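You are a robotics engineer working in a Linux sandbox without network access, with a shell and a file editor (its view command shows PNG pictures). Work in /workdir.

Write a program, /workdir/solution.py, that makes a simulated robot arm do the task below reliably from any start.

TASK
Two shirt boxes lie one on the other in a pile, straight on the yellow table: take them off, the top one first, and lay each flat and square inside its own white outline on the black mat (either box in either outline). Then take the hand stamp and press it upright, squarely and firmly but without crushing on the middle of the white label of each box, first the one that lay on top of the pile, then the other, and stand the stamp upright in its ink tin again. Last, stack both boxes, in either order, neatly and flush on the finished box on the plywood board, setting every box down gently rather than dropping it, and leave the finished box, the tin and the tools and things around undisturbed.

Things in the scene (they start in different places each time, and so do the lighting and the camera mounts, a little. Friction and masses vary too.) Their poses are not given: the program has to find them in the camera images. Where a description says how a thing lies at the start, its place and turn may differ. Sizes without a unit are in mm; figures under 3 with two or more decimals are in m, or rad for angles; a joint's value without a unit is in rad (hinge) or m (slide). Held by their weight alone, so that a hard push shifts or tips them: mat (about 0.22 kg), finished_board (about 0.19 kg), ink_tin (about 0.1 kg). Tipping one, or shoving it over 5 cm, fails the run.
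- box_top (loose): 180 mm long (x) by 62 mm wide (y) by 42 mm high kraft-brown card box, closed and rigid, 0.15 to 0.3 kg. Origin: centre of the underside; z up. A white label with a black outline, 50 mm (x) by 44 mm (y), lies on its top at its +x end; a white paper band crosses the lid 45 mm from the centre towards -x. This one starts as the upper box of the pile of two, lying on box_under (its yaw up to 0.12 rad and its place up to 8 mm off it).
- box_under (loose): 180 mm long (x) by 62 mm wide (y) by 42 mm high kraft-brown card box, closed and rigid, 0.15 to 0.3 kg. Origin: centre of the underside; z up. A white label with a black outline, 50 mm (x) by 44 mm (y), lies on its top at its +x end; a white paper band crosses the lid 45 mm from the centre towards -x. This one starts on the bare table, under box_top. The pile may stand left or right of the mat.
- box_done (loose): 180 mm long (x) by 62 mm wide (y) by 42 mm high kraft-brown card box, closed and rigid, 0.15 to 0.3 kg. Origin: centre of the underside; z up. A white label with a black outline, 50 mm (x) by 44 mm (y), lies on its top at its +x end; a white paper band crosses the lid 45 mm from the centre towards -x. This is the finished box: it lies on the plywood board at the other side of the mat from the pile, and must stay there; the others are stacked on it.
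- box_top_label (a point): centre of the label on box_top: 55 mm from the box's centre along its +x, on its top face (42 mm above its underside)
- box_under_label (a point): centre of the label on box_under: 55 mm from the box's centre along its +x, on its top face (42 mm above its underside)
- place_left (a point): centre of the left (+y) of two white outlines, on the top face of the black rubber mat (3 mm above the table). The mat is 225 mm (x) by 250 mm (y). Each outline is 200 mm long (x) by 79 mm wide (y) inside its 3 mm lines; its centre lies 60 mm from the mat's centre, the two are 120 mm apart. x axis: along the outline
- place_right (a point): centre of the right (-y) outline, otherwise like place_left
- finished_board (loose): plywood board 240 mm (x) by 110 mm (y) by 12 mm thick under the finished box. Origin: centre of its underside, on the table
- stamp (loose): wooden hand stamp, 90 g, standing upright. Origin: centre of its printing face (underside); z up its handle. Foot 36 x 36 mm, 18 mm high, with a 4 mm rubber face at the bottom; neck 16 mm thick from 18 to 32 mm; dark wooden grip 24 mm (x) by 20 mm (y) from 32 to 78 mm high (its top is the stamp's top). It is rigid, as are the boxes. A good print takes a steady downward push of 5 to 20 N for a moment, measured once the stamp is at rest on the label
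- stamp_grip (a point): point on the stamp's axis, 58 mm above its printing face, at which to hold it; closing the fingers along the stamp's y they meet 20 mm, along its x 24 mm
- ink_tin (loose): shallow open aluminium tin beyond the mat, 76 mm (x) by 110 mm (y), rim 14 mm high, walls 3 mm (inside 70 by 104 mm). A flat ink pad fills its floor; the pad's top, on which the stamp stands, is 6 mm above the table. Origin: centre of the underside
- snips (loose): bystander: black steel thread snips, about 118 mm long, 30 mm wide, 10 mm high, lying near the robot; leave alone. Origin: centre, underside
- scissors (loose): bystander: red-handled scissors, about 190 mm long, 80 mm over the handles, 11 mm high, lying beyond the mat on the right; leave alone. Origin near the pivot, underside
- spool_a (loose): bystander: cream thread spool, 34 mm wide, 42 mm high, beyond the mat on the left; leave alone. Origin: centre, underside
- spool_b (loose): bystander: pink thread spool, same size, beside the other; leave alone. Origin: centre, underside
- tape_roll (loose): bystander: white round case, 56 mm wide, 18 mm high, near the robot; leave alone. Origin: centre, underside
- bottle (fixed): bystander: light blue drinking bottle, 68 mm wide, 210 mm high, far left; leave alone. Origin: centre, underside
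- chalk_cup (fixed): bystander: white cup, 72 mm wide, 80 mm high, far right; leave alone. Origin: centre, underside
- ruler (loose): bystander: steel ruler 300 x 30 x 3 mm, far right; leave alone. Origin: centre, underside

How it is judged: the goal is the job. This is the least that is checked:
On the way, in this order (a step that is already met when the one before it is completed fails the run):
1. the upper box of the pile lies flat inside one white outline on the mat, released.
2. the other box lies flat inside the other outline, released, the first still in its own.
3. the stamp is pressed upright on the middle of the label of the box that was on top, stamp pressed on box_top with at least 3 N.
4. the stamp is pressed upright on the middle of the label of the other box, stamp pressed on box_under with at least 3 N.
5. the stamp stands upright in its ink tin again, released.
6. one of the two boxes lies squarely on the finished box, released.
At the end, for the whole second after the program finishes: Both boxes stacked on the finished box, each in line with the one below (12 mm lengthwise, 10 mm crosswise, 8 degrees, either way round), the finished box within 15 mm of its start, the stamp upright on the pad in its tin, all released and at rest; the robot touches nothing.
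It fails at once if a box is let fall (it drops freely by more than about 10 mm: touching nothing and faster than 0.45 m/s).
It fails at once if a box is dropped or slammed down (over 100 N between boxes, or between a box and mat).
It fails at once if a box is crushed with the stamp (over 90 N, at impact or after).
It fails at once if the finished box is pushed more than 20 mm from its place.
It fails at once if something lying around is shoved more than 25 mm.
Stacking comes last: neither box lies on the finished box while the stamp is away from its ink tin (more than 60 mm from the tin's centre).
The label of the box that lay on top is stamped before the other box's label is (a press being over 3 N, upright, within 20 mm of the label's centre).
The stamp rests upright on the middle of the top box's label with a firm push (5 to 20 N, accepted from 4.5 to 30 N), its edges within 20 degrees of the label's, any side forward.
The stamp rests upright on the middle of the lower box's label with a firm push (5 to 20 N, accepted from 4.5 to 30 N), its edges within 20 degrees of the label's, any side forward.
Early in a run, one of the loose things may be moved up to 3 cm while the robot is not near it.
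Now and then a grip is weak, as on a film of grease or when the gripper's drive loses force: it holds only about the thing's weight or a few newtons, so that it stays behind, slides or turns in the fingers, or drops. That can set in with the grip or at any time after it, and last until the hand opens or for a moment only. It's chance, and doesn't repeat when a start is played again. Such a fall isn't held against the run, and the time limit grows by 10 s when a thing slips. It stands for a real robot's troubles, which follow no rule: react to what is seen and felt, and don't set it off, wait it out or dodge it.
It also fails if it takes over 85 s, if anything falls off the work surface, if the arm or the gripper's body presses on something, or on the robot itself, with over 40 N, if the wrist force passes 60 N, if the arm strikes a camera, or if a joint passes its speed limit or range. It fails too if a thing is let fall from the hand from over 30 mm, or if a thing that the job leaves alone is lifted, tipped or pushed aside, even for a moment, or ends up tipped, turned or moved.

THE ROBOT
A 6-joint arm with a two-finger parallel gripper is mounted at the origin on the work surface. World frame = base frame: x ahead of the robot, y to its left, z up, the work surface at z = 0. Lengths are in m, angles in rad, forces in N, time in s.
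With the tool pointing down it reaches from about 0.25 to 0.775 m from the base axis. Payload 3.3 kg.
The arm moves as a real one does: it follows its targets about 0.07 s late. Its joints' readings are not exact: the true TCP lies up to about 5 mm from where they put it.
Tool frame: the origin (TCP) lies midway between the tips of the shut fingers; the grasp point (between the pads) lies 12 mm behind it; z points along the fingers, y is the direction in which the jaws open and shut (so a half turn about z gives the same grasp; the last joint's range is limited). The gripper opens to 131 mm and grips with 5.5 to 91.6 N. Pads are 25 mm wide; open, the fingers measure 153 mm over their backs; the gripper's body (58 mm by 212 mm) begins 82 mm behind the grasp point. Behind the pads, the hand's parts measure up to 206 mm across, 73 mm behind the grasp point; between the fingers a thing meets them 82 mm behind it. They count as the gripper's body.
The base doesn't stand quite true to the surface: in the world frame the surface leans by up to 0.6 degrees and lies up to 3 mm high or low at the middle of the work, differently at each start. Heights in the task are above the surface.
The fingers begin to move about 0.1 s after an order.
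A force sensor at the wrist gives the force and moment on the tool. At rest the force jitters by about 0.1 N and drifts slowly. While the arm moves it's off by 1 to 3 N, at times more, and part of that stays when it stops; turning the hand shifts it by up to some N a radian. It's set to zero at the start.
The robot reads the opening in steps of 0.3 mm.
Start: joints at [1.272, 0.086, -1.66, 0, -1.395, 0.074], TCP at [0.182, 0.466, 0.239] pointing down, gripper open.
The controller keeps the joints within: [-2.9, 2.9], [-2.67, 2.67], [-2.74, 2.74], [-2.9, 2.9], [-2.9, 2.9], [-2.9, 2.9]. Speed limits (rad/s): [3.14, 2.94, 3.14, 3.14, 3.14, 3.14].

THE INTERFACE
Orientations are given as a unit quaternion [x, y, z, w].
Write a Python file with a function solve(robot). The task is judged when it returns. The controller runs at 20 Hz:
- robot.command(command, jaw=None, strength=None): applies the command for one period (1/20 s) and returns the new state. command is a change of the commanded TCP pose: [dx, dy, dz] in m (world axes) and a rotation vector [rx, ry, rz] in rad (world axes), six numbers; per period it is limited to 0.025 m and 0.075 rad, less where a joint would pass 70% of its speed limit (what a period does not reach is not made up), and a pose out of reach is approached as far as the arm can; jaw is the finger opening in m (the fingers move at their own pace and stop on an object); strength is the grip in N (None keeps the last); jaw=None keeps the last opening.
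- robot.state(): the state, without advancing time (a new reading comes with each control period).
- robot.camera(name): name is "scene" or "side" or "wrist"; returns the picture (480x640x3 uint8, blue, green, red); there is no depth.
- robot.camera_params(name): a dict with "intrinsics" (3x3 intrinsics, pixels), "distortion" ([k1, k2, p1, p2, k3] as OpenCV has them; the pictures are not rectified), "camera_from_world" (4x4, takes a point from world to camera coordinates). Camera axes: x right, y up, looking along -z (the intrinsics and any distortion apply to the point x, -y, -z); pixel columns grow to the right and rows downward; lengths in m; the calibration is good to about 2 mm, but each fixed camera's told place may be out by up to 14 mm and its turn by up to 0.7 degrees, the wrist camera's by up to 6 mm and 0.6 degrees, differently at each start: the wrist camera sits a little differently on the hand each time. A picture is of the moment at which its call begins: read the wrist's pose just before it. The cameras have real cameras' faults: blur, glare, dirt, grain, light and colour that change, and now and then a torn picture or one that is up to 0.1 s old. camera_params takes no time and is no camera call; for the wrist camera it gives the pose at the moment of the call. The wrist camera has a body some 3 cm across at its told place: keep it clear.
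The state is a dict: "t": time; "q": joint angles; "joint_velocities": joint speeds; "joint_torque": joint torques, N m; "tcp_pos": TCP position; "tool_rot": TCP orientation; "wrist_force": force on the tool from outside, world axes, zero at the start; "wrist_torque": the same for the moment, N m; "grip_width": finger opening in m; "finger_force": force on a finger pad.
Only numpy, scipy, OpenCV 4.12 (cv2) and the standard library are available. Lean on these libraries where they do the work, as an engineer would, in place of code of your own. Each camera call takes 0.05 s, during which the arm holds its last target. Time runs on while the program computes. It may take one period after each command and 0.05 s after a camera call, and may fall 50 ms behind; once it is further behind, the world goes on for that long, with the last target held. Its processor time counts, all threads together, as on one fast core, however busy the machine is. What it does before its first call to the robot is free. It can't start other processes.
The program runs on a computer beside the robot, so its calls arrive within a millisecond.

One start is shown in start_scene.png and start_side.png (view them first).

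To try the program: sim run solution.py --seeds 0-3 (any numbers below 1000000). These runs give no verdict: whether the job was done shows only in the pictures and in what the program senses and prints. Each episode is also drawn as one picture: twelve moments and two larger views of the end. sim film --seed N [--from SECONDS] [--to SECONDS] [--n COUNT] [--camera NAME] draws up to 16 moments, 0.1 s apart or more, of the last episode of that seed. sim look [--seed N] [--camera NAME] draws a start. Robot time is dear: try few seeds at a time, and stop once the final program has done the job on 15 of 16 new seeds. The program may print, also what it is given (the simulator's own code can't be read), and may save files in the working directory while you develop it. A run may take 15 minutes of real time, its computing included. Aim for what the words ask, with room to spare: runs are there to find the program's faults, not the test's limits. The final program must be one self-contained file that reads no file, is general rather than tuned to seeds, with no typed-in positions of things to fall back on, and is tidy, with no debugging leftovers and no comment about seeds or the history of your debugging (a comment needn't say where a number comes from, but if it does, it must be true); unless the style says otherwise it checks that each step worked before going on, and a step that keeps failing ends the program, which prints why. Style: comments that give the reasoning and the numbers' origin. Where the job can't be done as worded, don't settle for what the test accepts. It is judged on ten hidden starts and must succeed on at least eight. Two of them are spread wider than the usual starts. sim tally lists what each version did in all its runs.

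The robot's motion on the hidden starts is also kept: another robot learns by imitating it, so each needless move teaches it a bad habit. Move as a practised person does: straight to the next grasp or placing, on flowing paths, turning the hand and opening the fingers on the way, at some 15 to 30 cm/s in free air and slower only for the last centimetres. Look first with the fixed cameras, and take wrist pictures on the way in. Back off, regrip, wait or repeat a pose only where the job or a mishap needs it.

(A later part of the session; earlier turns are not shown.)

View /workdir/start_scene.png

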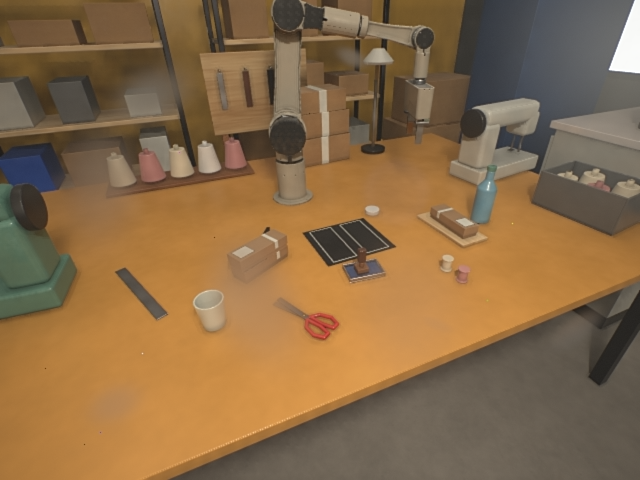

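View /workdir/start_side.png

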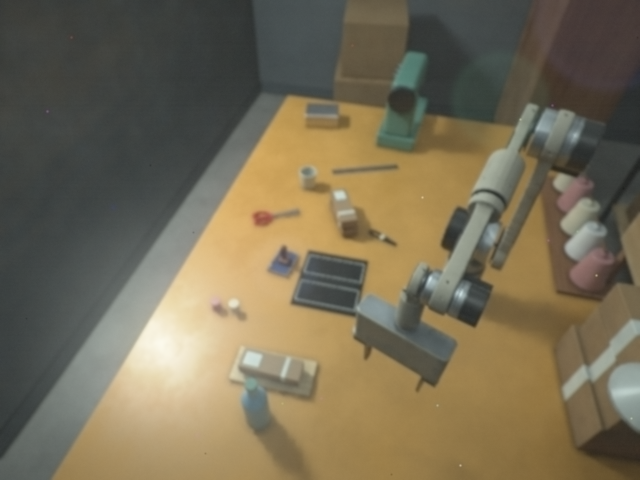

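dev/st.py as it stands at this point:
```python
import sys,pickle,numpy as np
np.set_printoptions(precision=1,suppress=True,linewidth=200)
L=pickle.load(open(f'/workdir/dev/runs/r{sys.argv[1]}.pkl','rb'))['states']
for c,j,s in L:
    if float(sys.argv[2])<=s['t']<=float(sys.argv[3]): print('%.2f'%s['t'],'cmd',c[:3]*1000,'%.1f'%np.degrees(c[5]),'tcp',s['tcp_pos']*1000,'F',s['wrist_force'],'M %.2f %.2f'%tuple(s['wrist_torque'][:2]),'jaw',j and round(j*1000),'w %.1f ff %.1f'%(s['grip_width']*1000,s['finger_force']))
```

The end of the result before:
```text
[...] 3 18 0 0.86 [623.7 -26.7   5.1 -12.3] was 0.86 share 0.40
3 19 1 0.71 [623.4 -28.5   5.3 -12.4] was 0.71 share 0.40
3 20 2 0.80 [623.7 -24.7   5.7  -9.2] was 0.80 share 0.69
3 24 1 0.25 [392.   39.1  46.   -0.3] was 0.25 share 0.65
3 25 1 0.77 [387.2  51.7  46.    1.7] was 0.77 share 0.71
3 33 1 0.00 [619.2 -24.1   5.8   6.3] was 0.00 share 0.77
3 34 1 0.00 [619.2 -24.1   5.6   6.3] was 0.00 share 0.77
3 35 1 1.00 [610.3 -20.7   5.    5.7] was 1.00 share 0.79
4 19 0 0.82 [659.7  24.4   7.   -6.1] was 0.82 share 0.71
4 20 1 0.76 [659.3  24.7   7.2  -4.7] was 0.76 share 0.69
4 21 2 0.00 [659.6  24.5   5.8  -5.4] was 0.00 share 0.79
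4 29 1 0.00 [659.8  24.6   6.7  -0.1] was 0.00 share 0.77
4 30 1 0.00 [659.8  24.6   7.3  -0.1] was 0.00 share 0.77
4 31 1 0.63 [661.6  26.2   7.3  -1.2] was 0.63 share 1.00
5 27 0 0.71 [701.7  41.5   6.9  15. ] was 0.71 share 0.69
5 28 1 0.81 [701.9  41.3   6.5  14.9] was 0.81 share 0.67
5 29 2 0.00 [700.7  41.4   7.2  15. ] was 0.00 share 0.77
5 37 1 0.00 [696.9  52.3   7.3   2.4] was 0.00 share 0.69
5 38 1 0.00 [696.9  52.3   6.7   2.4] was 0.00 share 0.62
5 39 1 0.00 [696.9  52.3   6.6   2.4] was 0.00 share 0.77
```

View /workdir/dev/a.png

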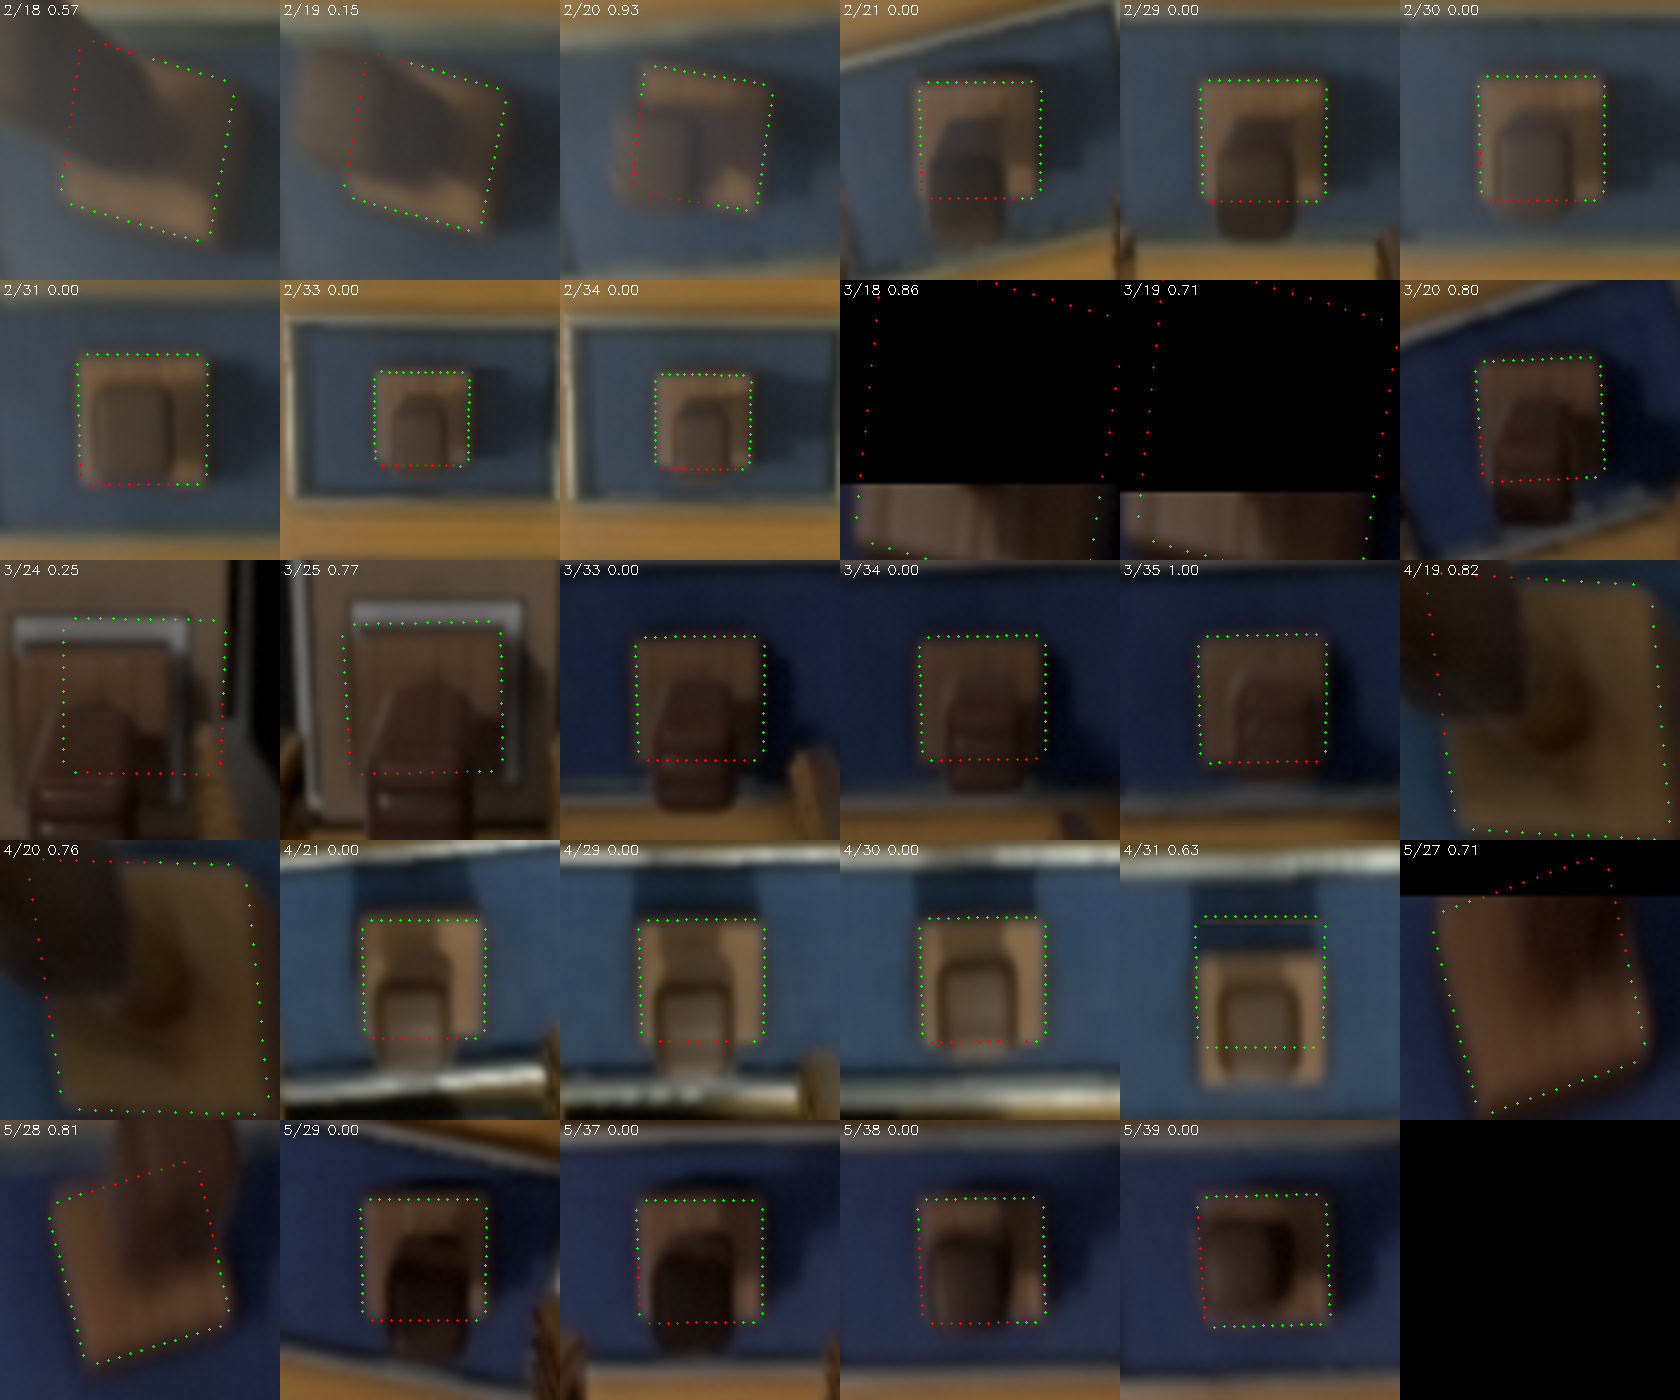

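```bash
cd /workdir && cut -c1-200 dev/runs/r4.txt | grep -v PIC | sed -n 6,200p; python3 dev/st.py 4 25.5 28.2
```

View /workdir/pics/part_0_4.png

```text
 [[ 418.8  636.4   34.   170. ]
 [ 418.8  636.4   18.   210. ]
 [ 617.2 -476.    36.    80. ]] [ 1.6 -0.7 -2.4 -0.   0.   0. ]
3.03   sight top box None score 0.57 sup 0.33 [ 464.9 -266.8   52.7   46.3    0.     0. ] -> [ 454.  -262.    42.  -135.9] hand [ 406.2 -141.1  148.3   48.3] v [  99.8 -266.7  -37.7]
3.23   sight top box False score 0.56 sup 0.74 [ 462.2 -275.1   43.6 -135.2    0.     0. ] -> [ 461.7 -273.6   43.8 -135.2] hand [ 425.3 -191.9  141.    46.5] v [ 109.9 -288.1  -32.6]
3.43   sight top box True score 0.62 sup 0.76 [ 465.2 -283.5   42.7 -135.8   -0.    -0. ] -> [ 463.5 -278.5   43.2 -135.5] hand [ 444.9 -241.9  133.8   45. ] v [ 104.1 -261.1  -27.3]
3.68   sight top box True score 0.42 sup 0.96 [ 461.5 -274.5   43.  -135.5   -0.    -0. ] -> [ 461.4 -274.2   43.4 -135.4] hand [ 461.7 -274.3  129.4   44.7] v [ 27.4 -51.3 -22.4]
4.68 CLOSED top box ff 17.99 61.98 sup 0.76 [  0.6   0.8 -12.  179.9  -0.    0. ] expected [   0.1    0.1  -13.1 -180.    -0.     0. ]
5.78   grip sup 0.90  [  0.6   0.8 -12.  179.9  -0.    0. ]
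5.78   sight mat False score 0.76 sup 1.00 [497.2 -10.8   7.1  -3.4   0.    0. ] -> [496.7 -12.1   7.3  -3.1] hand [ 467.5 -109.3   90.5   21.3] v [ 10.  289.6 -24.7]
5.98   grip sup 0.93  [  0.6   0.8 -12.  179.9  -0.    0. ]
5.98   sight mat True score 0.77 sup 1.00 [497.6 -10.2   6.3  -3.3   0.   -0. ] -> [497.1 -11.9   6.7  -3.1] hand [469.9 -53.8  85.8  13.3] v [ 23.7 310.6 -25.9]
6.43   grip sup 0.90  [  0.6   0.8 -12.  179.9  -0.    0. ]
6.43   sight mat True score 0.78 sup 1.00 [497.9 -10.3   6.2  -2.9   0.   -0. ] -> [497.4 -11.2   6.7  -3. ] hand [499.2  47.   65.6  -2.3] v [  45.4   95.1 -110.1]
7.68 TOUCH top box on mat 13.99 rel [ 0.1  0.4 -2.1]
7.93 LAID top box sup 1.00 [  -1.5   -0.1    0.8 -179.4]
9.38   sight lower box False score 0.70 sup 0.83 [ 467.6 -273.     3.1 -138.2    0.     0. ] -> [ 467.5 -271.5    3.  -138.4] hand [ 468.8 -204.2   86.5   34.6] v [ -36.6 -285.6   20.4]
9.58   sight lower box True score 0.56 sup 0.93 [ 467.3 -273.6    1.5 -138.4    0.     0. ] -> [ 467.4 -272.1    1.9 -138.4] hand [ 463.3 -254.5   90.2   41.3] v [ -22.3 -246.4   20.1]
9.78   sight lower box True score 0.42 sup 0.97 [ 467.3 -273.4    1.3 -138.4    0.     0. ] -> [ 467.3 -273.1    1.7 -138.4] hand [ 465.9 -272.3   90.3   41.9] v [ 17.  -12.5 -14.5]
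10.78 CLOSED lower box ff 18.00 61.98 sup 0.76 [  -0.     0.8  -11.9 -180.    -0.    -0. ] expected [ -0.4  -0.6 -12.5 180.   -0.    0.1]
11.38   grip sup 0.71  [  -0.     0.8  -11.9 -180.    -0.    -0. ]
11.38   sight mat True score 0.87 sup 0.99 [497.6 -12.    8.2  -3.6   0.   -0. ] -> [498.8 -10.4   5.9  -3.3] hand [ 469.5 -262.5   69.    37.5] v [ 50.6 117.3 132.4]
12.18   grip sup 0.88  [  -0.     0.8  -11.9 -180.    -0.    -0. ]
12.18   sight mat None score 0.87 sup 0.00 [498.8 -10.4   5.9  -3.3   0.    0. ] -> [498.8 -10.4   5.9  -3.3] hand [498.1 -73.6  63.9  -2.9] v [ 26.1  67.5 -98.5]
13.28 TOUCH lower box on mat 12.44 rel [ 0.1  0.2 -1.2]
13.53 LAID lower box sup 0.00 [   0.6    0.4   -0.9 -179.6]
13.53 LAID top box sup 0.00 [  -1.    -0.1    0.5 -179.4]
13.68   sight ink tin False score 0.65 sup 0.97 [659.9  24.6   1.   -0.1   0.    0. ] -> [659.9  24.6   1.   -0.1] hand [495.7 -70.8  16.2  -3.4] v [0.2 0.  0.1]
13.68   sight stamp False score 0.61 sup 0.82 [659.7  24.4   7.   -6.1   0.    0. ] -> [659.7  24.4   7.   -6.1] hand [495.7 -70.8  16.2  -3.4] v [0.2 0.  0.1]
13.88   sight ink tin True score 0.80 sup 1.00 [659.5  24.5   2.   -0.1   0.    0. ] -> [659.9  24.6   1.2  -0.1] hand [490.3 -70.5  24.9  -3.4] v [-47.1   3.2 120.8]
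13.88   sight stamp True score 0.65 sup 0.76 [659.3  24.7   7.2  -4.7   0.    0. ] -> [659.6  24.5   6.8  -5.4] hand [490.3 -70.5  24.9  -3.4] v [-47.1   3.2 120.8]
14.83   sight ink tin True score 0.78 sup 1.00 [660.5  25.2  -1.3  -0.1  -0.   -0. ] -> [660.1  24.8  -0.2  -0.1] hand [658.9  23.9 103.6  -5.3] v [ 67.7  48.4 -88.6]
14.83   sight stamp None score 0.52 sup 0.00 [659.6  24.5   5.8  -5.4  -0.    0. ] -> [659.6  24.5   5.8  -5.4] hand [658.9  23.9 103.6  -5.3] v [ 67.7  48.4 -88.6]
15.63 CLOSED stamp ff 17.83 20.09 sup 0.00 [  0.6   0.  -45.8   0.   -0.    0. ] expected [  0.6  -0.3 -45.8  -0.   -0.    0. ]
16.73   sight top box True score 0.68 sup 0.92 [500.   49.6  10.2 176.9   0.    0. ] -> [500.8  49.5   7.7 177.1] hand [510.8  43.  116.4  -3.7] v [-282.8   38.6   -1.7]
17.03   grip sup 1.00  [  0.6   0.  -45.8   0.   -0.    0. ]
17.03   sight top box True score 0.73 sup 0.88 [498.9  50.5  11.3 176.9  -0.    0. ] -> [500.6  49.7   8.2 177. ] hand [448.9  51.3 113.   -2.9] v [-95.3  14.4 -38.2]
18.38 TOUCH stamp on top box 3.86 rel [-0.2 -0.1 -4.8]
18.98 PRESSED top box 10.16
18.98 CLOSED stamp ff 17.81 20.09 sup 0.52 [  0.6   0.  -45.8   0.   -0.    0. ] expected [  4.4  -1.1 -24.    0.   -0.3   0.1]
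19.13   sight lower box True score 0.67 sup 0.98 [495.6 -69.8   5.2 177.2   0.    0. ] -> [495.4 -69.8   5.2 177.1] hand [445.3  52.7  91.2  -3. ] v [0.1 0.1 0.2]
19.88   grip sup 1.00  [  0.6   0.  -45.8   0.   -0.    0. ]
19.88   sight lower box True score 0.71 sup 0.69 [494.7 -69.2   5.8 176.8  -0.    0. ] -> [495.3 -69.7   5.4 177. ] hand [442.3 -61.8 109.   -2.9] v [   0.5 -128.8  -59.4]
20.83 TOUCH stamp on lower box 4.07 rel [-0.2 -0.3 -1.8]
21.43 PRESSED lower box 8.73
21.43 CLOSED stamp ff 17.85 20.09 sup 0.43 [  0.6   0.  -45.8   0.   -0.    0. ] expected [  2.8   4.9 -28.2   0.   -0.4   0. ]
22.08   sight ink tin True score 0.78 sup 1.00 [659.9  26.    1.   -0.2  -0.   -0. ] -> [660.   24.9   0.   -0.1] hand [501.  -43.3 114.4  -2.4] v [263.6 113.1  -5. ]
22.73   sight ink tin True score 0.80 sup 1.00 [659.1  24.2   2.1  -0.2  -0.   -0. ] -> [659.5  24.5   0.8  -0.1] hand [655.7  20.9  99.2  -0.4] v [ 110.5   51.8 -112.9]
23.88 TOUCH stamp on ink tin 5.53 rel [ 0.3  0.1 -1.2]
24.63   sight ink tin True score 0.66 sup 1.00 [658.9  24.3   1.4   0.1  -0.   -0. ] -> [659.4  24.4   0.7  -0.1] hand [650.1  27.1 101.2  -0.4] v [-90.1  27.2 154.1]
24.63   sight stamp None score 0.50 sup 0.00 [659.8  24.6   6.7  -0.1   0.    0. ] -> [659.8  24.6   6.7  -0.1] hand [650.1  27.1 101.2  -0.4] v [-90.1  27.2 154.1]
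24.73   sight ink tin True score 0.69 sup 1.00 [658.6  24.5   0.8  -0.1  -0.   -0. ] -> [659.1  24.2   1.3  -0.1] hand [626.6  30.2 106.6  -0.7] v [-235.1   31.2   53.7]
24.73   sight stamp None score 0.53 sup 0.00 [659.8  24.6   7.3  -0.1   0.    0. ] -> [659.8  24.6   7.3  -0.1] hand [626.6  30.2 106.6  -0.7] v [-235.1   31.2   53.7]
24.83   sight ink tin True score 0.74 sup 0.50 [658.2  25.4   1.1  -0.1  -0.   -0. ] -> [659.1  24.3   1.3  -0. ] hand [602.   34.  105.1  -1.1] v [-246.    38.   -14.4]
24.83   sight stamp True score 0.64 sup 0.63 [661.6  26.2   7.3  -1.2   0.    0. ] -> [660.   24.9   6.9  -0.7] hand [602.   34.  105.1  -1.1] v [-246.    38.   -14.4]
25.08   sight top box True score 0.84 sup 0.92 [501.   49.7  11.9 177.   -0.    0. ] -> [500.7  49.6   8.8 177. ] hand [528.6  45.5 100.   -2.4] v [-354.6   44.   -18.9]
25.28   sight top box True score 0.84 sup 1.00 [499.7  49.2   4.2 177.1   0.   -0. ] -> [502.   49.    9.3 177. ] hand [503.1  50.4  99.9  -2.8] v [-38.2  14.7 -17.5]
26.28 CLOSED top box ff 18.00 61.98 sup 0.40 [  0.2  -0.9  -8.9 180.    0.   -0. ] expected [  0.4  -0.8 -12.7 180.    0.    0. ]
26.73 MISHAP in touch_down the top box stayed behind
26.73 MISHAP in lay the top box stayed behind
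26.88   sight top box False score 0.41 sup 0.45 [501.3  73.9  23.7 176.8   0.    0. ] -> [501.2  73.   23.2 176.7] hand [503.6  68.8  71.8  -1.5] v [ 13.4 199.   94.1]
27.08   sight top box False score 0.49 sup 0.54 [503.2 113.9  23.4 177.2   0.    0. ] -> [501.2  73.   23.2 176.7] hand [501.3  97.3  79.3   0.5] v [-37.9  28.3  38.9]
27.28   sight top box True score 0.58 sup 0.52 [502.6 106.7  25.7 177.    0.    0. ] -> [503.  112.1  23.6 177.2] hand [500.2  77.9 103.3  -2.3] v [   1.2 -123.8  151.9]
28.58 MISHAP in pick the fingers closed to 43 mm on the top box
28.58 MISHAP in lay the fingers closed to 43 mm on the top box
29.93 MISHAP in find the top box is not to be seen the right way up
30.32 MISHAP in find the top box is not to be seen the right way up
25.53 cmd [ 0.3 -0.1 -7.5] -0.0 tcp [502.6  50.7  65.9] F [-0.3  2.3 -0.7] M 0.11 0.02 jaw 92 w 92.0 ff 0.0
25.58 cmd [ 0.2 -0.1 -7.5] -0.0 tcp [502.1  50.6  57.3] F [ 0.3  3.2 -0.4] M 0.11 0.02 jaw 92 w 92.0 ff 0.0
25.63 cmd [ 0.1 -0.  -7.2] -0.0 tcp [502.   50.6  49.4] F [-0.4  3.6 -1.1] M 0.11 -0.02 jaw 92 w 92.0 ff 0.0
25.68 cmd [ 0.  -0.  -6.4] -0.0 tcp [502.1  50.6  42. ] F [ 0.3  3.6 -0.7] M 0.11 -0.01 jaw 92 w 92.0 ff 0.0
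25.73 cmd [ 0.   0.  -5.1] 0.0 tcp [502.1  50.6  35.3] F [-0.6  3.4 -0.7] M 0.11 -0.02 jaw 92 w 92.0 ff 0.0
25.78 cmd [ 0.   0.  -3.5] 0.0 tcp [501.7  50.5  29.6] F [-0.2  3.3 -0.9] M 0.11 -0.01 jaw 92 w 92.0 ff 0.0
25.83 cmd [ 0.   0.  -1.9] 0.0 tcp [501.3  50.4  25.3] F [ 0.3  3.1 -1.5] M 0.10 -0.00 jaw 92 w 92.0 ff 0.0
25.88 cmd [ 0.   0.  -0.8] 0.0 tcp [501.1  50.4  22.9] F [ 0.1  3.2 -0.9] M 0.11 0.00 jaw 0.0 w 92.0 ff 0.0
25.93 cmd [ 0.   0.  -0.2] 0.0 tcp [501.2  50.4  22. ] F [-0.   3.4 -0.5] M 0.10 0.01 jaw 0.0 w 92.0 ff 0.0
25.98 cmd [ 0.  0. -0.] 0.0 tcp [501.5  50.5  22. ] F [0.  3.7 0. ] M 0.12 0.01 jaw 0.0 w 86.9 ff 0.0
26.03 cmd [0. 0. 0.] 0.0 tcp [501.6  50.3  22. ] F [0.2 3.7 0.1] M 0.11 0.00 jaw 0.0 w 77.5 ff 0.0
26.08 cmd [0. 0. 0.] 0.0 tcp [501.6  50.1  22. ] F [0.1 3.6 0.1] M 0.11 0.01 jaw 0.0 w 66.5 ff 0.0
26.13 cmd [0. 0. 0.] 0.0 tcp [501.6  49.9  22. ] F [0.3 4.8 1. ] M 0.43 0.01 jaw 0.0 w 62.0 ff 18.0
26.18 cmd [0. 0. 0.] 0.0 tcp [501.6  49.9  22. ] F [0.1 6.  0.9] M 0.58 0.01 jaw 0.0 w 62.0 ff 18.0
26.23 cmd [0. 0. 0.] 0.0 tcp [501.6  49.8  22. ] F [0.1 6.1 0.7] M 0.58 0.02 jaw 0.0 w 62.0 ff 18.0
26.33 cmd [0.  0.  0.3] 0.0 tcp [501.6  49.6  22. ] F [-0.1  5.9  0.2] M 0.54 0.02 jaw 0.0 w 62.0 ff 16.4
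26.38 cmd [0.  0.  1.2] 0.0 tcp [501.6  49.5  22. ] F [-0.   5.5 -0.6] M 0.46 0.01 jaw 0.0 w 62.0 ff 15.7
26.43 cmd [0.  0.  2.9] 0.0 tcp [501.8  49.5  22.4] F [-0.4  4.6 -1.9] M 0.27 0.08 jaw 0.0 w 62.0 ff 15.7
26.48 cmd [0. 0. 5.] 0.0 tcp [501.9  49.3  24. ] F [ 0.7  4.7 -2.6] M 0.29 -0.14 jaw 0.0 w 62.0 ff 15.6
26.53 cmd [-0.   0.1  7.1] 0.0 tcp [500.1  49.   27.4] F [ 0.4  4.1 -3.7] M 0.26 -0.05 jaw 0.0 w 62.0 ff 15.6
26.58 cmd [-0.   0.8  8.3] 0.1 tcp [498.5  48.7  33.5] F [-0.2  4.1 -3.2] M 0.26 0.05 jaw 0.0 w 62.0 ff 15.6
26.63 cmd [-0.   2.4  8.1] 0.2 tcp [498.7  48.7  41.9] F [ 0.   2.9 -2.1] M -0.06 0.05 jaw 0.0 w 62.0 ff 15.6
26.68 cmd [-0.   5.   6.6] 0.4 tcp [499.8  49.4  51.1] F [ 1.4 -1.4  0.9] M -0.58 -0.00 jaw 0.0 w 54.6 ff 1.1
26.73 cmd [-0.1  8.   4.6] 0.6 tcp [501.1  52.8  59.6] F [ 0.  -1.   2.5] M -0.61 0.03 jaw 0.0 w 31.1 ff 1.3
26.78 cmd [-0.1 10.6  2.7] 0.8 tcp [502.9  58.9  67.1] F [-1.6 -5.1 11.9] M -1.25 0.79 jaw 92 w 19.0 ff 16.3
26.83 cmd [-0.1 16.   2.5] 1.2 tcp [503.6  68.8  71.8] F [-2.8 -5.6 20.2] M -1.65 0.78 jaw 92 w 15.3 ff 19.7
26.93 cmd [-0.1  8.   3.7] 0.6 tcp [504.7  90.6  76.1] F [0.8 4.5 0.1] M 0.20 -0.07 jaw 92 w 29.7 ff 0.0
26.98 cmd [-0.  -1.1  4.5] -0.2 tcp [503.2  95.8  77.4] F [-0.2  6.3  0.5] M 0.32 0.02 jaw 92 w 40.5 ff 0.0
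27.03 cmd [-0.1 -8.6  9.8] -1.1 tcp [501.3  97.3  79.3] F [ 0.6  5.9 -2.1] M 0.30 -0.03 jaw 92 w 52.1 ff 0.0
27.13 cmd [-0.1 -9.7 10.6] -1.4 tcp [500.2  90.3  89.2] F [-0.1  6.6 -1.9] M 0.31 -0.04 jaw 92 w 75.3 ff 0.0
27.18 cmd [-0.1 -4.2  5.5] -0.7 tcp [500.2  84.1  95.8] F [-0.6  4.5 -1.4] M 0.10 -0.00 jaw 92 w 85.5 ff 0.0
27.23 cmd [-0.1 -2.7  4.6] -0.6 tcp [500.2  77.9 103.3] F [-0.5  2.6  0.6] M -0.01 0.03 jaw 92 w 89.7 ff 0.0
27.33 cmd [ 0.  -0.1  1.1] -0.1 tcp [502.7  73.  113.1] F [1.1 3.  1.3] M 0.05 -0.04 jaw 92 w 91.7 ff 0.0
27.38 cmd [0.1 1.7 0.1] 0.0 tcp [502.9  72.9 113.8] F [ 0.5  4.  -0.2] M 0.14 -0.02 jaw 92 w 92.0 ff 0.0
27.43 cmd [ 0.2  4.  -0. ] 0.0 tcp [502.5  73.2 113.8] F [ 0.2  2.2 -0.7] M -0.02 0.02 jaw 92 w 92.0 ff 0.0
27.48 cmd [ 0.3  6.4 -0.3] 0.1 tcp [502.4  75.8 113.9] F [ 0.1  1.2 -0.3] M -0.05 0.01 jaw 92 w 92.0 ff 0.0
27.53 cmd [ 0.4  7.8 -1.1] 0.1 tcp [502.6  81.3 113.7] F [0.1 2.3 0.9] M -0.02 0.00 jaw 92 w 92.0 ff 0.0
27.58 cmd [ 0.3  7.7 -2.4] 0.1 tcp [502.7  89.  112.8] F [-0.3  3.4  1.1] M 0.07 -0.03 jaw 92 w 92.0 ff 0.0
27.63 cmd [ 0.3  5.9 -4. ] 0.1 tcp [502.2  97.3 110.7] F [-0.9  2.9  1. ] M 0.15 0.05 jaw 92 w 92.0 ff 0.0
27.68 cmd [ 0.2  3.5 -5.6] 0.0 tcp [502.4 104.9 106.8] F [-0.6  4.4  1.7] M 0.24 -0.00 jaw 92 w 92.0 ff 0.0
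27.73 cmd [ 0.1  1.4 -6.7] 0.0 tcp [503.7 110.5 101.7] F [-0.2  5.   1. ] M 0.26 0.02 jaw 92 w 92.0 ff 0.0
27.78 cmd [ 0.   0.3 -7.3] 0.0 tcp [505.4 113.5  95.8] F [0.7 4.6 1.5] M 0.23 -0.04 jaw 92 w 92.0 ff 0.0
27.83 cmd [ 0.   0.  -7.5] 0.0 tcp [505.9 114.2  88.3] F [0.7 3.6 1.4] M 0.17 -0.04 jaw 92 w 92.0 ff 0.0
27.88 cmd [ 0.   0.  -7.5] 0.0 tcp [505.1 114.   80.1] F [0.2 4.  0.7] M 0.12 0.00 jaw 92 w 92.0 ff 0.0
27.93 cmd [ 0.   0.  -7.5] 0.0 tcp [504.3 113.8  71.9] F [0.1 3.8 0.6] M 0.10 0.02 jaw 92 w 92.0 ff 0.0
27.98 cmd [ 0.   0.  -7.2] 0.0 tcp [504.  113.7  64.2] F [-0.2  3.8 -0.1] M 0.10 0.03 jaw 92 w 92.0 ff 0.0
28.03 cmd [ 0.   0.  -6.4] 0.0 tcp [503.9 113.6  56.8] F [ 0.   3.2 -0.8] M 0.10 0.00 jaw 92 w 92.0 ff 0.0
28.08 cmd [ 0.  0. -5.] 0.0 tcp [503.7 113.6  50. ] F [-0.1  4.2 -0.6] M 0.11 -0.01 jaw 92 w 92.0 ff 0.0
28.13 cmd [ 0.   0.  -3.4] 0.0 tcp [503.3 113.5  44.2] F [ 0.2  4.3 -0.6] M 0.12 -0.01 jaw 92 w 92.0 ff 0.0
28.18 cmd [ 0.   0.  -1.9] 0.0 tcp [502.8 113.3  39.9] F [-0.5  4.  -1.3] M 0.10 0.01 jaw 92 w 92.0 ff 0.0
```

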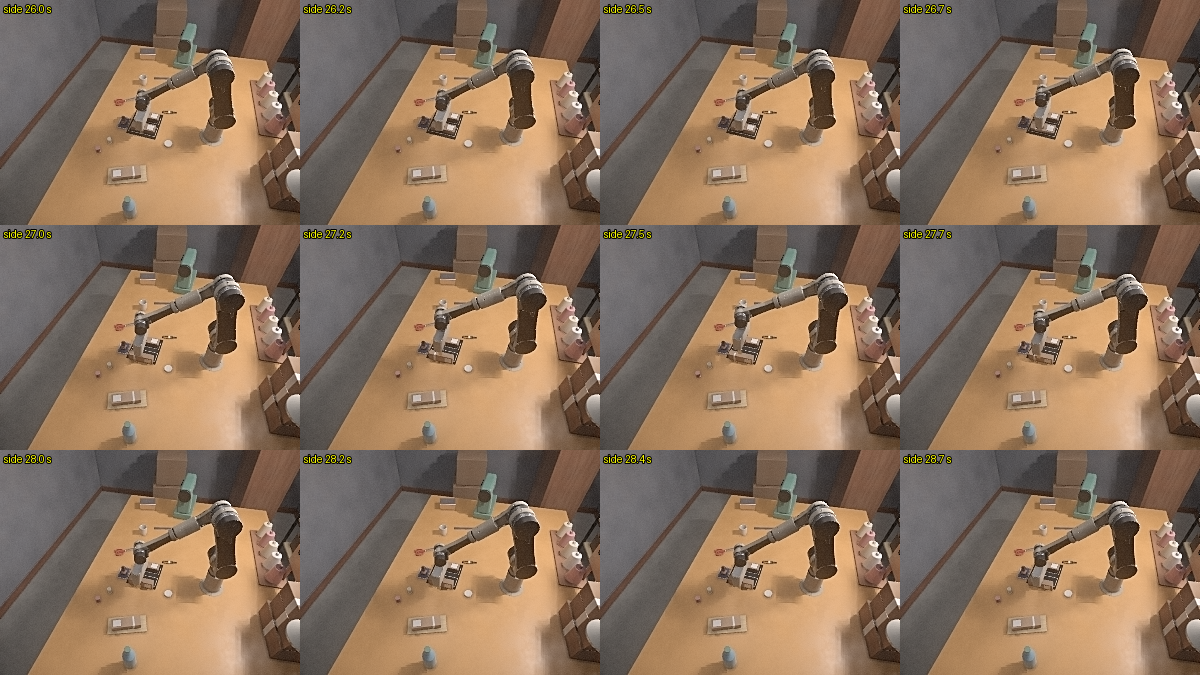

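```bash
cd /workdir && cut -c1-200 dev/runs/r5.txt | sed -n 4,75p; echo; cut -c1-200 dev/runs/r3.txt | grep -v PIC | sed -n 8,200p
```

```text
0.38 survey 
    mat [522.4   8.    3.   -3.2] 
    top box [ 390.  388.   42. -144.] 
    finished box [ 420.  -362.    12.   -44.1] 
    ink tin [696.9  57.    0.    0. ] 
 [[ 434.8  550.    34.   170. ]
 [ 434.8  550.    18.   210. ]
 [ 662.  -508.    36.    80. ]] [ 4.7 -1.5 -1.8 -0.   0.   0. ]
0.83 PIC 3 wrist
0.83   sight top box None score 0.75 sup 0.42 [ 392.9  383.    47.5 -142.8    0.     0. ] -> [ 390.  388.   42. -144.] hand [214.4 454.8 224.2  63.5] v [ 222.8  -86.  -116.1]
1.03 PIC 4 wrist
1.03   sight top box False score 0.73 sup 0.81 [ 389.7  387.7   47.6 -143.5    0.     0. ] -> [ 388.5  388.6   48.3 -143.3] hand [261.6 436.8 199.4  56.1] v [ 272.1  -88.7 -130.3]
1.23 PIC 5 wrist
1.23   sight top box True score 0.54 sup 0.75 [ 389.6  388.3   48.2 -143.3    0.     0. ] -> [ 388.4  388.9   48.7 -143.2] hand [308.5 418.3 173.9  48.7] v [ 261.8 -101.1 -139.5]
1.63 PIC 6 wrist
1.63   sight top box True score 0.46 sup 0.94 [ 389.6  389.    44.3 -143.4   -0.     0. ] -> [ 388.9  389.    46.6 -143.2] hand [386.4 389.1 125.2  37.1] v [  95.3   -9.6 -125.5]
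2.53 PIC 7 wrist
2.53 CLOSED top box ff 17.98 61.98 sup 0.71 [  0.8   0.3 -14.1 179.8   0.   -0. ] expected [  -0.     0.1  -12.9 -180.     0.     0. ]
4.03 PIC 8 wrist
4.03   grip sup 0.62  [  0.8   0.3 -14.1 179.8   0.   -0. ]
4.03   sight mat False score 0.80 sup 1.00 [491.5  18.1   2.2  -2.8   0.    0. ] -> [491.3  19.6   2.2  -2.7] hand [467.7 124.3  90.8  12.8] v [  87.2 -276.2   -3.9]
4.23 PIC 9 wrist
4.23   grip sup 0.76  [  0.8   0.3 -14.1 179.8   0.   -0. ]
4.23   sight mat True score 0.86 sup 0.97 [494.8  15.3   2.4  -2.6   0.   -0. ] -> [493.4  18.2   2.4  -2.6] hand [480.6  70.3  87.1   8.1] v [  64.6 -303.8  -30.3]
4.68 PIC 10 wrist
4.68   grip sup 0.79  [  0.8   0.3 -14.1 179.8   0.   -0. ]
4.68   sight mat True score 0.86 sup 1.00 [494.9  18.2   2.4  -2.6   0.   -0. ] -> [493.9  18.6   2.5  -2.6] hand [492.5 -38.5  72.3  -2.1] v [  31.6 -124.6  -86.7]
5.68 TOUCH top box on mat 3.36 rel [0.3 0.1 0. ]
5.93 PIC 11 wrist
5.93 LAID top box sup 1.00 [ -0.9   1.4  -1.7 180. ]
7.38 PIC 12 wrist
7.38   sight lower box None score 0.73 sup 0.06 [381.3 375.    1.9  36.2   0.    0. ] -> [ 389.4  389.7    3.4 -143.5] hand [431.  210.9  81.7  20.4] v [-66.2 281.5  20.2]
7.58 PIC 13 wrist
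7.58   sight lower box None score 0.71 sup 0.00 [382.2 374.3   3.7  36.    0.    0. ] -> [ 389.4  389.7    3.4 -143.5] hand [417.8 264.4  85.   25.3] v [-76.2 300.4  19.9]
7.78 PIC 14 wrist
7.78   sight lower box None score 0.63 sup 0.00 [383.1 374.4   3.6  36.6   0.    0. ] -> [ 389.4  389.7    3.4 -143.5] hand [404.9 318.7  88.5  30.2] v [-76.9 297.5  20.3]
7.98 PIC 15 wrist
7.98   sight lower box None score 0.49 sup 0.14 [395.6 381.8   3.4  37.4   0.    0. ] -> [ 389.4  389.7    3.4 -143.5] hand [393.1 369.9  91.7  34.8] v [-63.2 251.3  16. ]
8.18 PIC 16 wrist
8.18   sight lower box None score 0.52 sup 0.14 [393.8 382.1   4.9  36.2   0.    0. ] -> [ 389.4  389.7    3.4 -143.5] hand [388.6 390.1  92.   36.6] v [-12.4  17.3  -4.9]
8.38 PIC 17 wrist
8.38   sight lower box None score 0.52 sup 0.16 [393.5 382.4   4.8  35.9   0.    0. ] -> [ 389.4  389.7    3.4 -143.5] hand [388.4 390.   91.9  36.6] v [-0.3 -0.1  0.2]
8.58 PIC 18 wrist
8.58   sight lower box None score 0.52 sup 0.16 [394.  382.1   4.7  36.3   0.    0. ] -> [ 389.4  389.7    3.4 -143.5] hand [388.8 390.4  92.2  36.6] v [3.1 2.4 1. ]
8.78 PIC 19 wrist
8.78   sight lower box None score 0.52 sup 0.14 [393.5 382.6   4.6  35.7   0.    0. ] -> [ 389.4  389.7    3.4 -143.5] hand [389.1 390.3  91.8  36.6] v [ 0.4 -0.5 -1.6]
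8.78 MISHAP in pick the lower box is not where it was last seen
8.78 MISHAP in lay the lower box is not where it was last seen
9.63 PIC 20 wrist
9.88 FOUND lower box [ 388.4  390.4    4.9 -144.     0.     0. ]
10.03 PIC 21 wrist
10.03   sight lower box True score 0.83 sup 0.92 [ 388.3  390.5    5.2 -144.     0.     0. ] -> [ 388.3  390.4    5.  -144. ] hand [373.9 378.3 190.9  36.5] v [-0.4  0.5 -0.1]
10.32 PIC 22 wrist
10.38   sight lower box True score 0.66 sup 0.84 [ 388.5  390.8    6.8 -144.     0.     0. ] -> [ 388.4  390.5    5.1 -144. ] hand [380.2 385.7 148.8  36.5] v [  30.8   36.  -280.7]
11.53 PIC 23 wrist
11.53 CLOSED lower box ff 17.99 61.98 sup 0.57 [  0.7   0.  -15.9 179.9   0.   -0. ] expected [  0.2  -0.  -12.8 180.    0.   -0. ]
12.62 PIC 24 wrist
12.62   grip sup 0.67  [  0.7   0.  -15.9 179.9   0.   -0. ]
12.62   sight mat True score 0.80 sup 0.93 [494.   15.5   4.   -2.3   0.   -0. ] -> [494.8  16.8   5.1  -2.2] hand [436.7 250.8  78.1  19. ] v [  95.8 -272.8    0.9]
13.32 PIC 25 wrist
13.32   grip sup 0.69  [  0.7   0.  -15.9 179.9   0.   -0. ]
13.32   sight mat None score 0.80 sup 0.00 [494.8  16.8   5.1  -2.2   0.   -0. ] -> [494.8  16.8   5.1  -2.2] hand [494.4  79.7  71.2  -1.8] v [  59.1 -119.4  -79.4]
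14.72 TOUCH lower box on mat 3.42 rel [ 0.3  0.2 -2.9]
14.97 PIC 26 wrist
14.97 LAID lower box sup 0.75 [   0.2   -0.1   -3.7 -180. ]
14.97 LAID top box sup 0.75 [ -1.    1.4  -1.7 179.9]
15.53 PIC 27 wrist
15.53   sight ink tin False score 0.72 sup 0.95 [697.6  51.1   1.8   2.4   0.    0. ] -> [696.7  51.    0.9   2.3] hand [509.3  77.6  62.4  -1.6] v [169.5   3.8 176.8]
15.53   sight stamp False score 0.79 sup 0.71 [701.7  41.5   6.9  15.    0.    0. ] -> [700.9  41.4   5.9  15. ] hand [509.3  77.6  62.4  -1.6] v [169.5   3.8 176.8]
15.72 PIC 28 wrist
15.72   sight ink tin True score 0.83 sup 0.47 [700.2  51.4   0.6   2.3   0.    0. ] -> [697.6  51.3   0.5   2.3] hand [558.7  73.7  82.3  -0.7] v [280.9 -36.1  74.4]
15.72   sight stamp True score 0.70 sup 0.81 [701.9  41.3   6.5  14.9   0.   -0. ] -> [700.7  41.4   6.1  15. ] hand [558.7  73.7  82.3  -0.7] v [280.9 -36.1  74.4]

 [ 689.2 -479.2   36.    80. ]] [ 0.6 -0.3  3.5  0.   0.  -0. ]
3.22   sight top box False score 0.68 sup 0.62 [ 517.1 -322.5   40.8  149.4    0.     0. ] -> [ 517.  -321.    41.   149.6] hand [ 453.1 -153.1  154.5   -5.9] v [ 115.3 -260.8  -33.3]
3.42   sight top box True score 0.70 sup 0.60 [ 517.5 -321.9   41.8  149.5    0.     0. ] -> [ 517.1 -320.7   41.6  149.6] hand [ 475.4 -203.   147.9  -12.1] v [ 124.3 -282.8  -28.4]
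3.92   sight top box True score 0.62 sup 0.82 [ 517.7 -321.4   40.   149.5   -0.     0. ] -> [ 517.5 -320.9   41.   149.6] hand [ 515.4 -317.1  121.2  -29.8] v [  18.7  -94.1 -114.4]
4.82 CLOSED top box ff 17.99 61.98 sup 0.68 [   1.6    0.5  -12.9 -180.     0.     0. ] expected [   0.5   -0.1  -12.8 -180.     0.     0. ]
6.07   grip sup 0.82  [   1.6    0.5  -12.9 -180.     0.     0. ]
6.07   sight mat False score 0.59 sup 1.00 [437.9  -9.8   4.7   0.4   0.    0. ] -> [438.4 -11.2   4.8   0.3] hand [ 470.9 -120.3   88.6  -14.1] v [-63.3 281.8 -19.7]
6.37   grip sup 0.91  [   1.6    0.5  -12.9 -180.     0.     0. ]
6.37   sight mat True score 0.67 sup 0.91 [438.2  -9.2   2.7   0.8   0.    0. ] -> [438.5 -10.9   3.4   0.5] hand [452.3 -38.3  82.8  -7.4] v [-61.  287.8 -20. ]
6.77   grip sup 0.77  [   1.6    0.5  -12.9 -180.     0.     0. ]
6.77   sight mat True score 0.84 sup 1.00 [438.2  -9.8   0.6   0.4   0.    0. ] -> [438.3 -10.5   2.8   0.4] hand [441.   48.1  66.4   0.3] v [   6.4   80.4 -108.9]
7.92 TOUCH top box on mat 16.64 rel [ 0.1 -0.  -1.1]
8.17 LAID top box sup 1.00 [  -0.4    0.1    2.1 -179.6]
9.42   sight lower box False score 0.74 sup 0.62 [ 520.9 -320.8   -0.9  156.3    0.     0. ] -> [ 520.9 -319.4   -1.   156.4] hand [ 480.  -144.2   76.3  -15.7] v [  62.5 -280.9   19.5]
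9.62   sight lower box True score 0.70 sup 0.64 [ 521.  -320.7   -0.5  156.4    0.    -0. ] -> [ 520.9 -319.2   -0.7  156.5] hand [ 491.8 -197.9   79.9  -19.9] v [  62.5 -300.7   24.2]
10.12   sight lower box True score 0.59 sup 0.79 [ 520.8 -320.4   -1.1  156.3    0.    -0. ] -> [ 520.8 -319.8   -0.7  156.4] hand [ 521.  -314.7   77.   -23.4] v [ -1.2 -85.4 -97. ]
10.97 CLOSED lower box ff 17.99 61.98 sup 0.66 [  1.    0.7 -14.2 179.9   0.1  -0. ] expected [  0.6  -0.1 -12.6 180.    0.1  -0. ]
12.02   grip sup 0.61  [  1.    0.7 -14.2 179.9   0.1  -0. ]
12.02   sight mat True score 0.52 sup 1.00 [431.7  -1.5   4.3   1.5   0.    0. ] -> [438.6 -10.    0.6   0.8] hand [ 480.4 -201.4   77.   -12.3] v [-84.8 274.5   0.7]
12.57   grip sup 0.73  [  1.    0.7 -14.2 179.9   0.1  -0. ]
12.57   sight mat None score 0.52 sup 0.00 [438.6 -10.    0.6   0.8   0.    0. ] -> [438.6 -10.    0.6   0.8] hand [441.3 -74.3  67.2   0.5] v [-11.9  94.  -91.3]
13.62 TOUCH lower box on mat 14.59 rel [ 0.2  0.3 -0.4]
13.87 LAID lower box sup 0.76 [   0.9    0.3   -1.2 -179.5]
13.87 LAID top box sup 0.76 [  -0.    -0.2    0.1 -179.8]
14.02   sight ink tin False score 0.60 sup 0.62 [607.1 -25.7  -0.9   6.4   0.    0. ] -> [607.1 -25.7  -0.9   6.4] hand [438.9 -70.4  13.9   0.9] v [0.2 0.1 0.1]
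14.02   sight stamp False score 0.47 sup 0.86 [623.7 -26.7   5.1 -12.3   0.    0. ] -> [623.7 -26.7   5.1 -12.3] hand [438.9 -70.4  13.9   0.9] v [0.2 0.1 0.1]
14.22   sight ink tin True score 0.62 sup 1.00 [622.3 -24.   -0.    6.1   0.    0. ] -> [614.  -24.9  -0.7   6.2] hand [433.2 -70.   23.    0.9] v [-45.5   3.4 123.4]
14.22   sight stamp True score 0.44 sup 0.71 [623.4 -28.5   5.3 -12.4   0.   -0. ] -> [623.7 -27.6   4.9 -12.3] hand [433.2 -70.   23.    0.9] v [-45.5   3.4 123.4]
15.17   sight ink tin True score 0.83 sup 0.97 [621.9 -23.4  -0.5   6.5  -0.   -0. ] -> [621.6 -23.7  -0.3   6.3] hand [619.8 -28.8 105.1 -11.8] v [155.   34.2 -42. ]
15.17   sight stamp True score 0.50 sup 0.80 [623.7 -24.7   5.7  -9.2  -0.    0. ] -> [623.3 -25.6   5.7 -11.3] hand [619.8 -28.8 105.1 -11.8] v [155.   34.2 -42. ]
15.97 CLOSED stamp ff 17.87 20.09 sup 0.00 [  0.5   0.  -46.    0.   -0.    0. ] expected [  0.5  -0.1 -46.    0.   -0.    0. ]
17.12   sight top box True score 0.75 sup 0.95 [ 438.5   49.7    7.3 -179.5    0.     0. ] -> [ 438.2   49.8    3.5 -179.5] hand [466.3  24.2 111.8  -3.4] v [-273.4   87.1   -1.5]
17.47   grip sup 1.00  [  0.5   0.  -46.    0.   -0.    0. ]
17.47   sight top box True score 0.82 sup 0.98 [ 436.6   50.6    6.6 -179.7   -0.    -0. ] -> [ 438.1   49.9    4.  -179.6] hand [388.2  48.6 107.4   0.5] v [-114.6   40.2  -41.1]
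19.27 TOUCH stamp on top box None rel [-0.2 -0.3 -7.5]
19.42 MISHAP in press the stamp gave way in the fingers on the top box
19.57   sight stamp None score 0.63 sup 0.25 [392.   39.1  46.   -0.3   0.    0. ] -> [383.3  49.7  46.    0.5] hand [382.6  49.7  84.3   0.5] v [-0.2  0.  -0.3]
19.77   sight stamp True score 0.60 sup 0.77 [387.2  51.7  46.    1.7   0.    0. ] -> [384.5  50.5  45.9   1.1] hand [378.3  48.8  90.4   0.5] v [-42.6  -9.8  95.6]
20.92 CLOSED stamp ff 17.95 19.81 sup 0.33 [ -0.3   0.  -46.5   0.    0.    0. ] expected [ -0.3   0.2 -46.5   0.1   0.    0. ]
21.22   grip sup 1.00  [ -0.3   0.  -46.5   0.    0.    0. ]
21.22   sight top box True score 0.79 sup 0.59 [ 437.3   50.1    3.  -179.7   -0.     0. ] -> [ 438.    49.9    3.8 -179.6] hand [381.7  49.5  96.4   1. ] v [-46.6 -10.7  63.8]
22.32 TOUCH stamp on top box 9.06 rel [-0.3 -0.4 -0.1]
22.92 PRESSED top box 15.12
22.92 CLOSED stamp ff 17.95 19.81 sup 0.08 [ -0.3   0.  -46.5   0.    0.    0. ] expected [ -2.5  -0.5 -42.4   0.6   0.5  -0.1]
23.07   sight lower box True score 0.80 sup 0.95 [ 439.4  -69.4    0.9 -179.1    0.     0. ] -> [ 439.8  -69.6    1.1 -179.1] hand [383.5  49.9  92.3   0.4] v [-0.1 -0.1 -0.1]
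23.82   grip sup 1.00  [ -0.3   0.  -46.5   0.    0.    0. ]
23.82   sight lower box False score 0.80 sup 0.85 [ 437.4  -67.4   14.7 -179.5    0.     0. ] -> [ 439.8  -69.6    1.1 -179.1] hand [383.7 -67.1 100.5   0.8] v [  13.  -101.5  -58.3]
24.02   sight lower box True score 0.81 sup 0.90 [ 439.1  -69.1    3.2 -179.2    0.    -0. ] -> [ 439.7  -69.5    1.5 -179.1] hand [385.3 -70.3  96.    0.9] v [ 0.  -0.1  0.2]
24.87 TOUCH stamp on lower box 14.85 rel [-0.6 -0.1  1.9]
25.47 PRESSED lower box 17.15
25.47 CLOSED stamp ff 17.96 19.81 sup 0.84 [ -0.3   0.  -46.5   0.    0.    0. ] expected [ -0.6  -0.1 -42.4  -0.    0.1  -0. ]
26.07   sight ink tin True score 0.78 sup 0.98 [622.4 -23.4   1.    6.2  -0.   -0. ] -> [617.6 -23.9  -0.2   6.3] hand [440.3 -60.3 109.1   2. ] v [282.1  55.5   0.2]
26.77   sight ink tin True score 0.86 sup 1.00 [621.6 -24.1  -0.3   6.4  -0.   -0. ] -> [621.3 -23.9  -0.    6.3] hand [615.  -25.6  95.7   6. ] v [ 90.8  22.4 -99.2]
27.12 TOUCH stamp on ink tin 26.70 rel [-2.2  0.   3.3]
27.82   sight ink tin True score 0.88 sup 0.93 [622.  -23.9  -0.3   6.5  -0.   -0. ] -> [621.7 -24.   -0.2   6.4] hand [616.  -19.7  97.5   5.9] v [-45.7  45.7 179.5]
27.82   sight stamp None score 0.49 sup 0.00 [619.2 -24.1   5.8   6.3   0.    0. ] -> [619.2 -24.1   5.8   6.3] hand [616.  -19.7  97.5   5.9] v [-45.7  45.7 179.5]
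27.92   sight ink tin True score 0.87 sup 1.00 [622.  -23.8  -0.7   6.6  -0.   -0. ] -> [621.9 -24.2  -0.4   6.4] hand [598.2 -12.5 105.9   5.4] v [-178.    71.7   83.8]
27.92   sight stamp None score 0.49 sup 0.00 [619.2 -24.1   5.6   6.3   0.    0. ] -> [619.2 -24.1   5.6   6.3] hand [598.2 -12.5 105.9   5.4] v [-178.    71.7   83.8]
28.02   sight ink tin True score 0.85 sup 0.86 [614.1 -21.5  -2.4   6.5  -0.   -0. ] -> [622.  -24.2  -1.    6.6] hand [573.5  -3.5 104.9   4.7] v [-246.9   89.7   -9.7]
28.02   sight stamp True score 0.53 sup 1.00 [610.3 -20.7   5.    5.7   0.    0. ] -> [619.2 -24.    5.9   6.1] hand [573.5  -3.5 104.9   4.7] v [-246.9   89.7   -9.7]
28.32   sight top box True score 0.78 sup 0.89 [ 440.4   49.6   11.1 -179.6    0.    -0. ] -> [ 440.4   49.     7.8 -179.7] hand [489.9  29.8  98.4   2. ] v [-282.2  111.8  -14. ]
28.57   sight top box True score 0.87 sup 0.94 [ 437.9   50.4    5.7 -179.6   -0.     0. ] -> [ 438.1   50.1    6.7 -179.7] hand [443.8  49.2  93.5   0.7] v [-118.2   44.3  -42.3]
29.57 CLOSED top box ff 18.00 61.98 sup 0.77 [ -0.6   0.9 -17.6 180.   -0.1   0. ] expected [  -0.6   -0.4  -13.7 -180.    -0.1    0. ]
29.97 MISHAP in touch_down the top box stayed behind
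29.97 MISHAP in lay the top box stayed behind
30.12   sight top box False score 0.80 sup 0.90 [ 437.4   50.9    2.9 -179.6    0.     0. ] -> [ 437.3   50.5    2.  -179.6] hand [435.6  55.9  66.7  -0.4] v [ 13.1  78.1 171.6]
30.32   sight top box True score 0.81 sup 0.97 [ 437.1   50.5    0.8 -179.6   -0.     0. ] -> [ 437.3   50.5    1.  -179.6] hand [434.7  69.2  82.2  -0.8] v [-16.3   1.5  45.2]
31.57 CLOSED top box ff 18.00 61.98 sup 0.82 [  0.3   0.5 -12.7 179.9  -0.    0. ] expected [ -0.1  -0.2 -13.4 180.   -0.   -0. ]
32.77   grip sup 0.73  [  0.3   0.5 -12.7 179.9  -0.    0. ]
32.77   sight finished box False score 0.74 sup 0.81 [454.5 400.2  13.2 -15.5   0.    0. ] -> [454.3 398.9  13.1 -15.3] hand [420.7 220.6  81.3 -13.2] v [-28.2 286.9  12.7]
32.97   grip sup 0.68  [  0.3   0.5 -12.7 179.9  -0.    0. ]
32.97   sight finished box True score 0.71 sup 0.92 [454.6 400.7  12.6 -15.6  -0.    0. ] -> [454.5 399.3  12.7 -15.4] hand [416.  270.9  83.6 -16.8] v [-26.8 245.9  14.5]
33.32   grip sup 0.84  [  0.3   0.5 -12.7 179.9  -0.    0. ]
33.32   sight finished box True score 0.78 sup 0.90 [454.8 400.9  12.2 -15.9  -0.    0. ] -> [454.4 399.6  12.5 -15.6] hand [421.  308.8  87.3 -17.6] v [ 68.6 176.1   8.5]
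33.72   grip sup 0.66  [  0.3   0.5 -12.7 179.9  -0.    0. ]
34.67 TOUCH top box on finished box 9.35 rel [ 0.2  0.2 -0.1] plane err -0.50
34.92 LAID top box sup 0.64 [  -0.     0.4   -0.2 -180. ]
36.47   sight lower box True score 0.65 sup 0.80 [ 439.6  -67.5    2.8 -179.2    0.     0. ] -> [ 438.5  -68.3    6.8 -179.3] hand [446.1 115.6 105.3  -5.1] v [  -5.2 -290.   -19. ]
37.17   sight lower box True score 0.81 sup 0.88 [ 439.6  -68.5    5.6 -179.4   -0.    -0. ] -> [ 439.4  -68.4    4.6 -179.3] hand [442.7 -63.4  92.6   0.6] v [  13.2 -122.1  -80.2]
38.12 CLOSED lower box ff 17.99 61.98 sup 0.70 [ -0.4   0.6 -18.2 179.9  -0.1   0. ] expected [ -0.7  -0.5 -14.1 179.9  -0.1   0. ]
39.77   grip sup 0.57  [ -0.4   0.6 -18.2 179.9  -0.1   0. ]
39.77   sight top box True score 0.92 sup 0.70 [454.1 398.3  55.8 164.7   0.    0. ] -> [454.5 399.9  54.4 164.6] hand [448.8 223.1 117.6  -9.9] v [  8.7 285.3  38.4]
40.12   grip sup 0.64  [ -0.4   0.6 -18.2 179.9  -0.1   0. ]
40.12   sight top box True score 0.87 sup 0.93 [454.3 401.   53.2 164.6   0.   -0. ] -> [454.4 399.9  54.2 164.6] hand [452.7 320.2 130.9 -13.2] v [  9.2 284.7  36.1]
40.47   grip sup 0.77  [ -0.4   0.6 -18.2 179.9  -0.1   0. ]
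41.27 TOUCH lower box on top box 5.47 rel [-0.1 -0.3 -0.7]
41.52 LAID lower box sup 0.75 [-0.1 -0.5 -0.7 -0.1]
```

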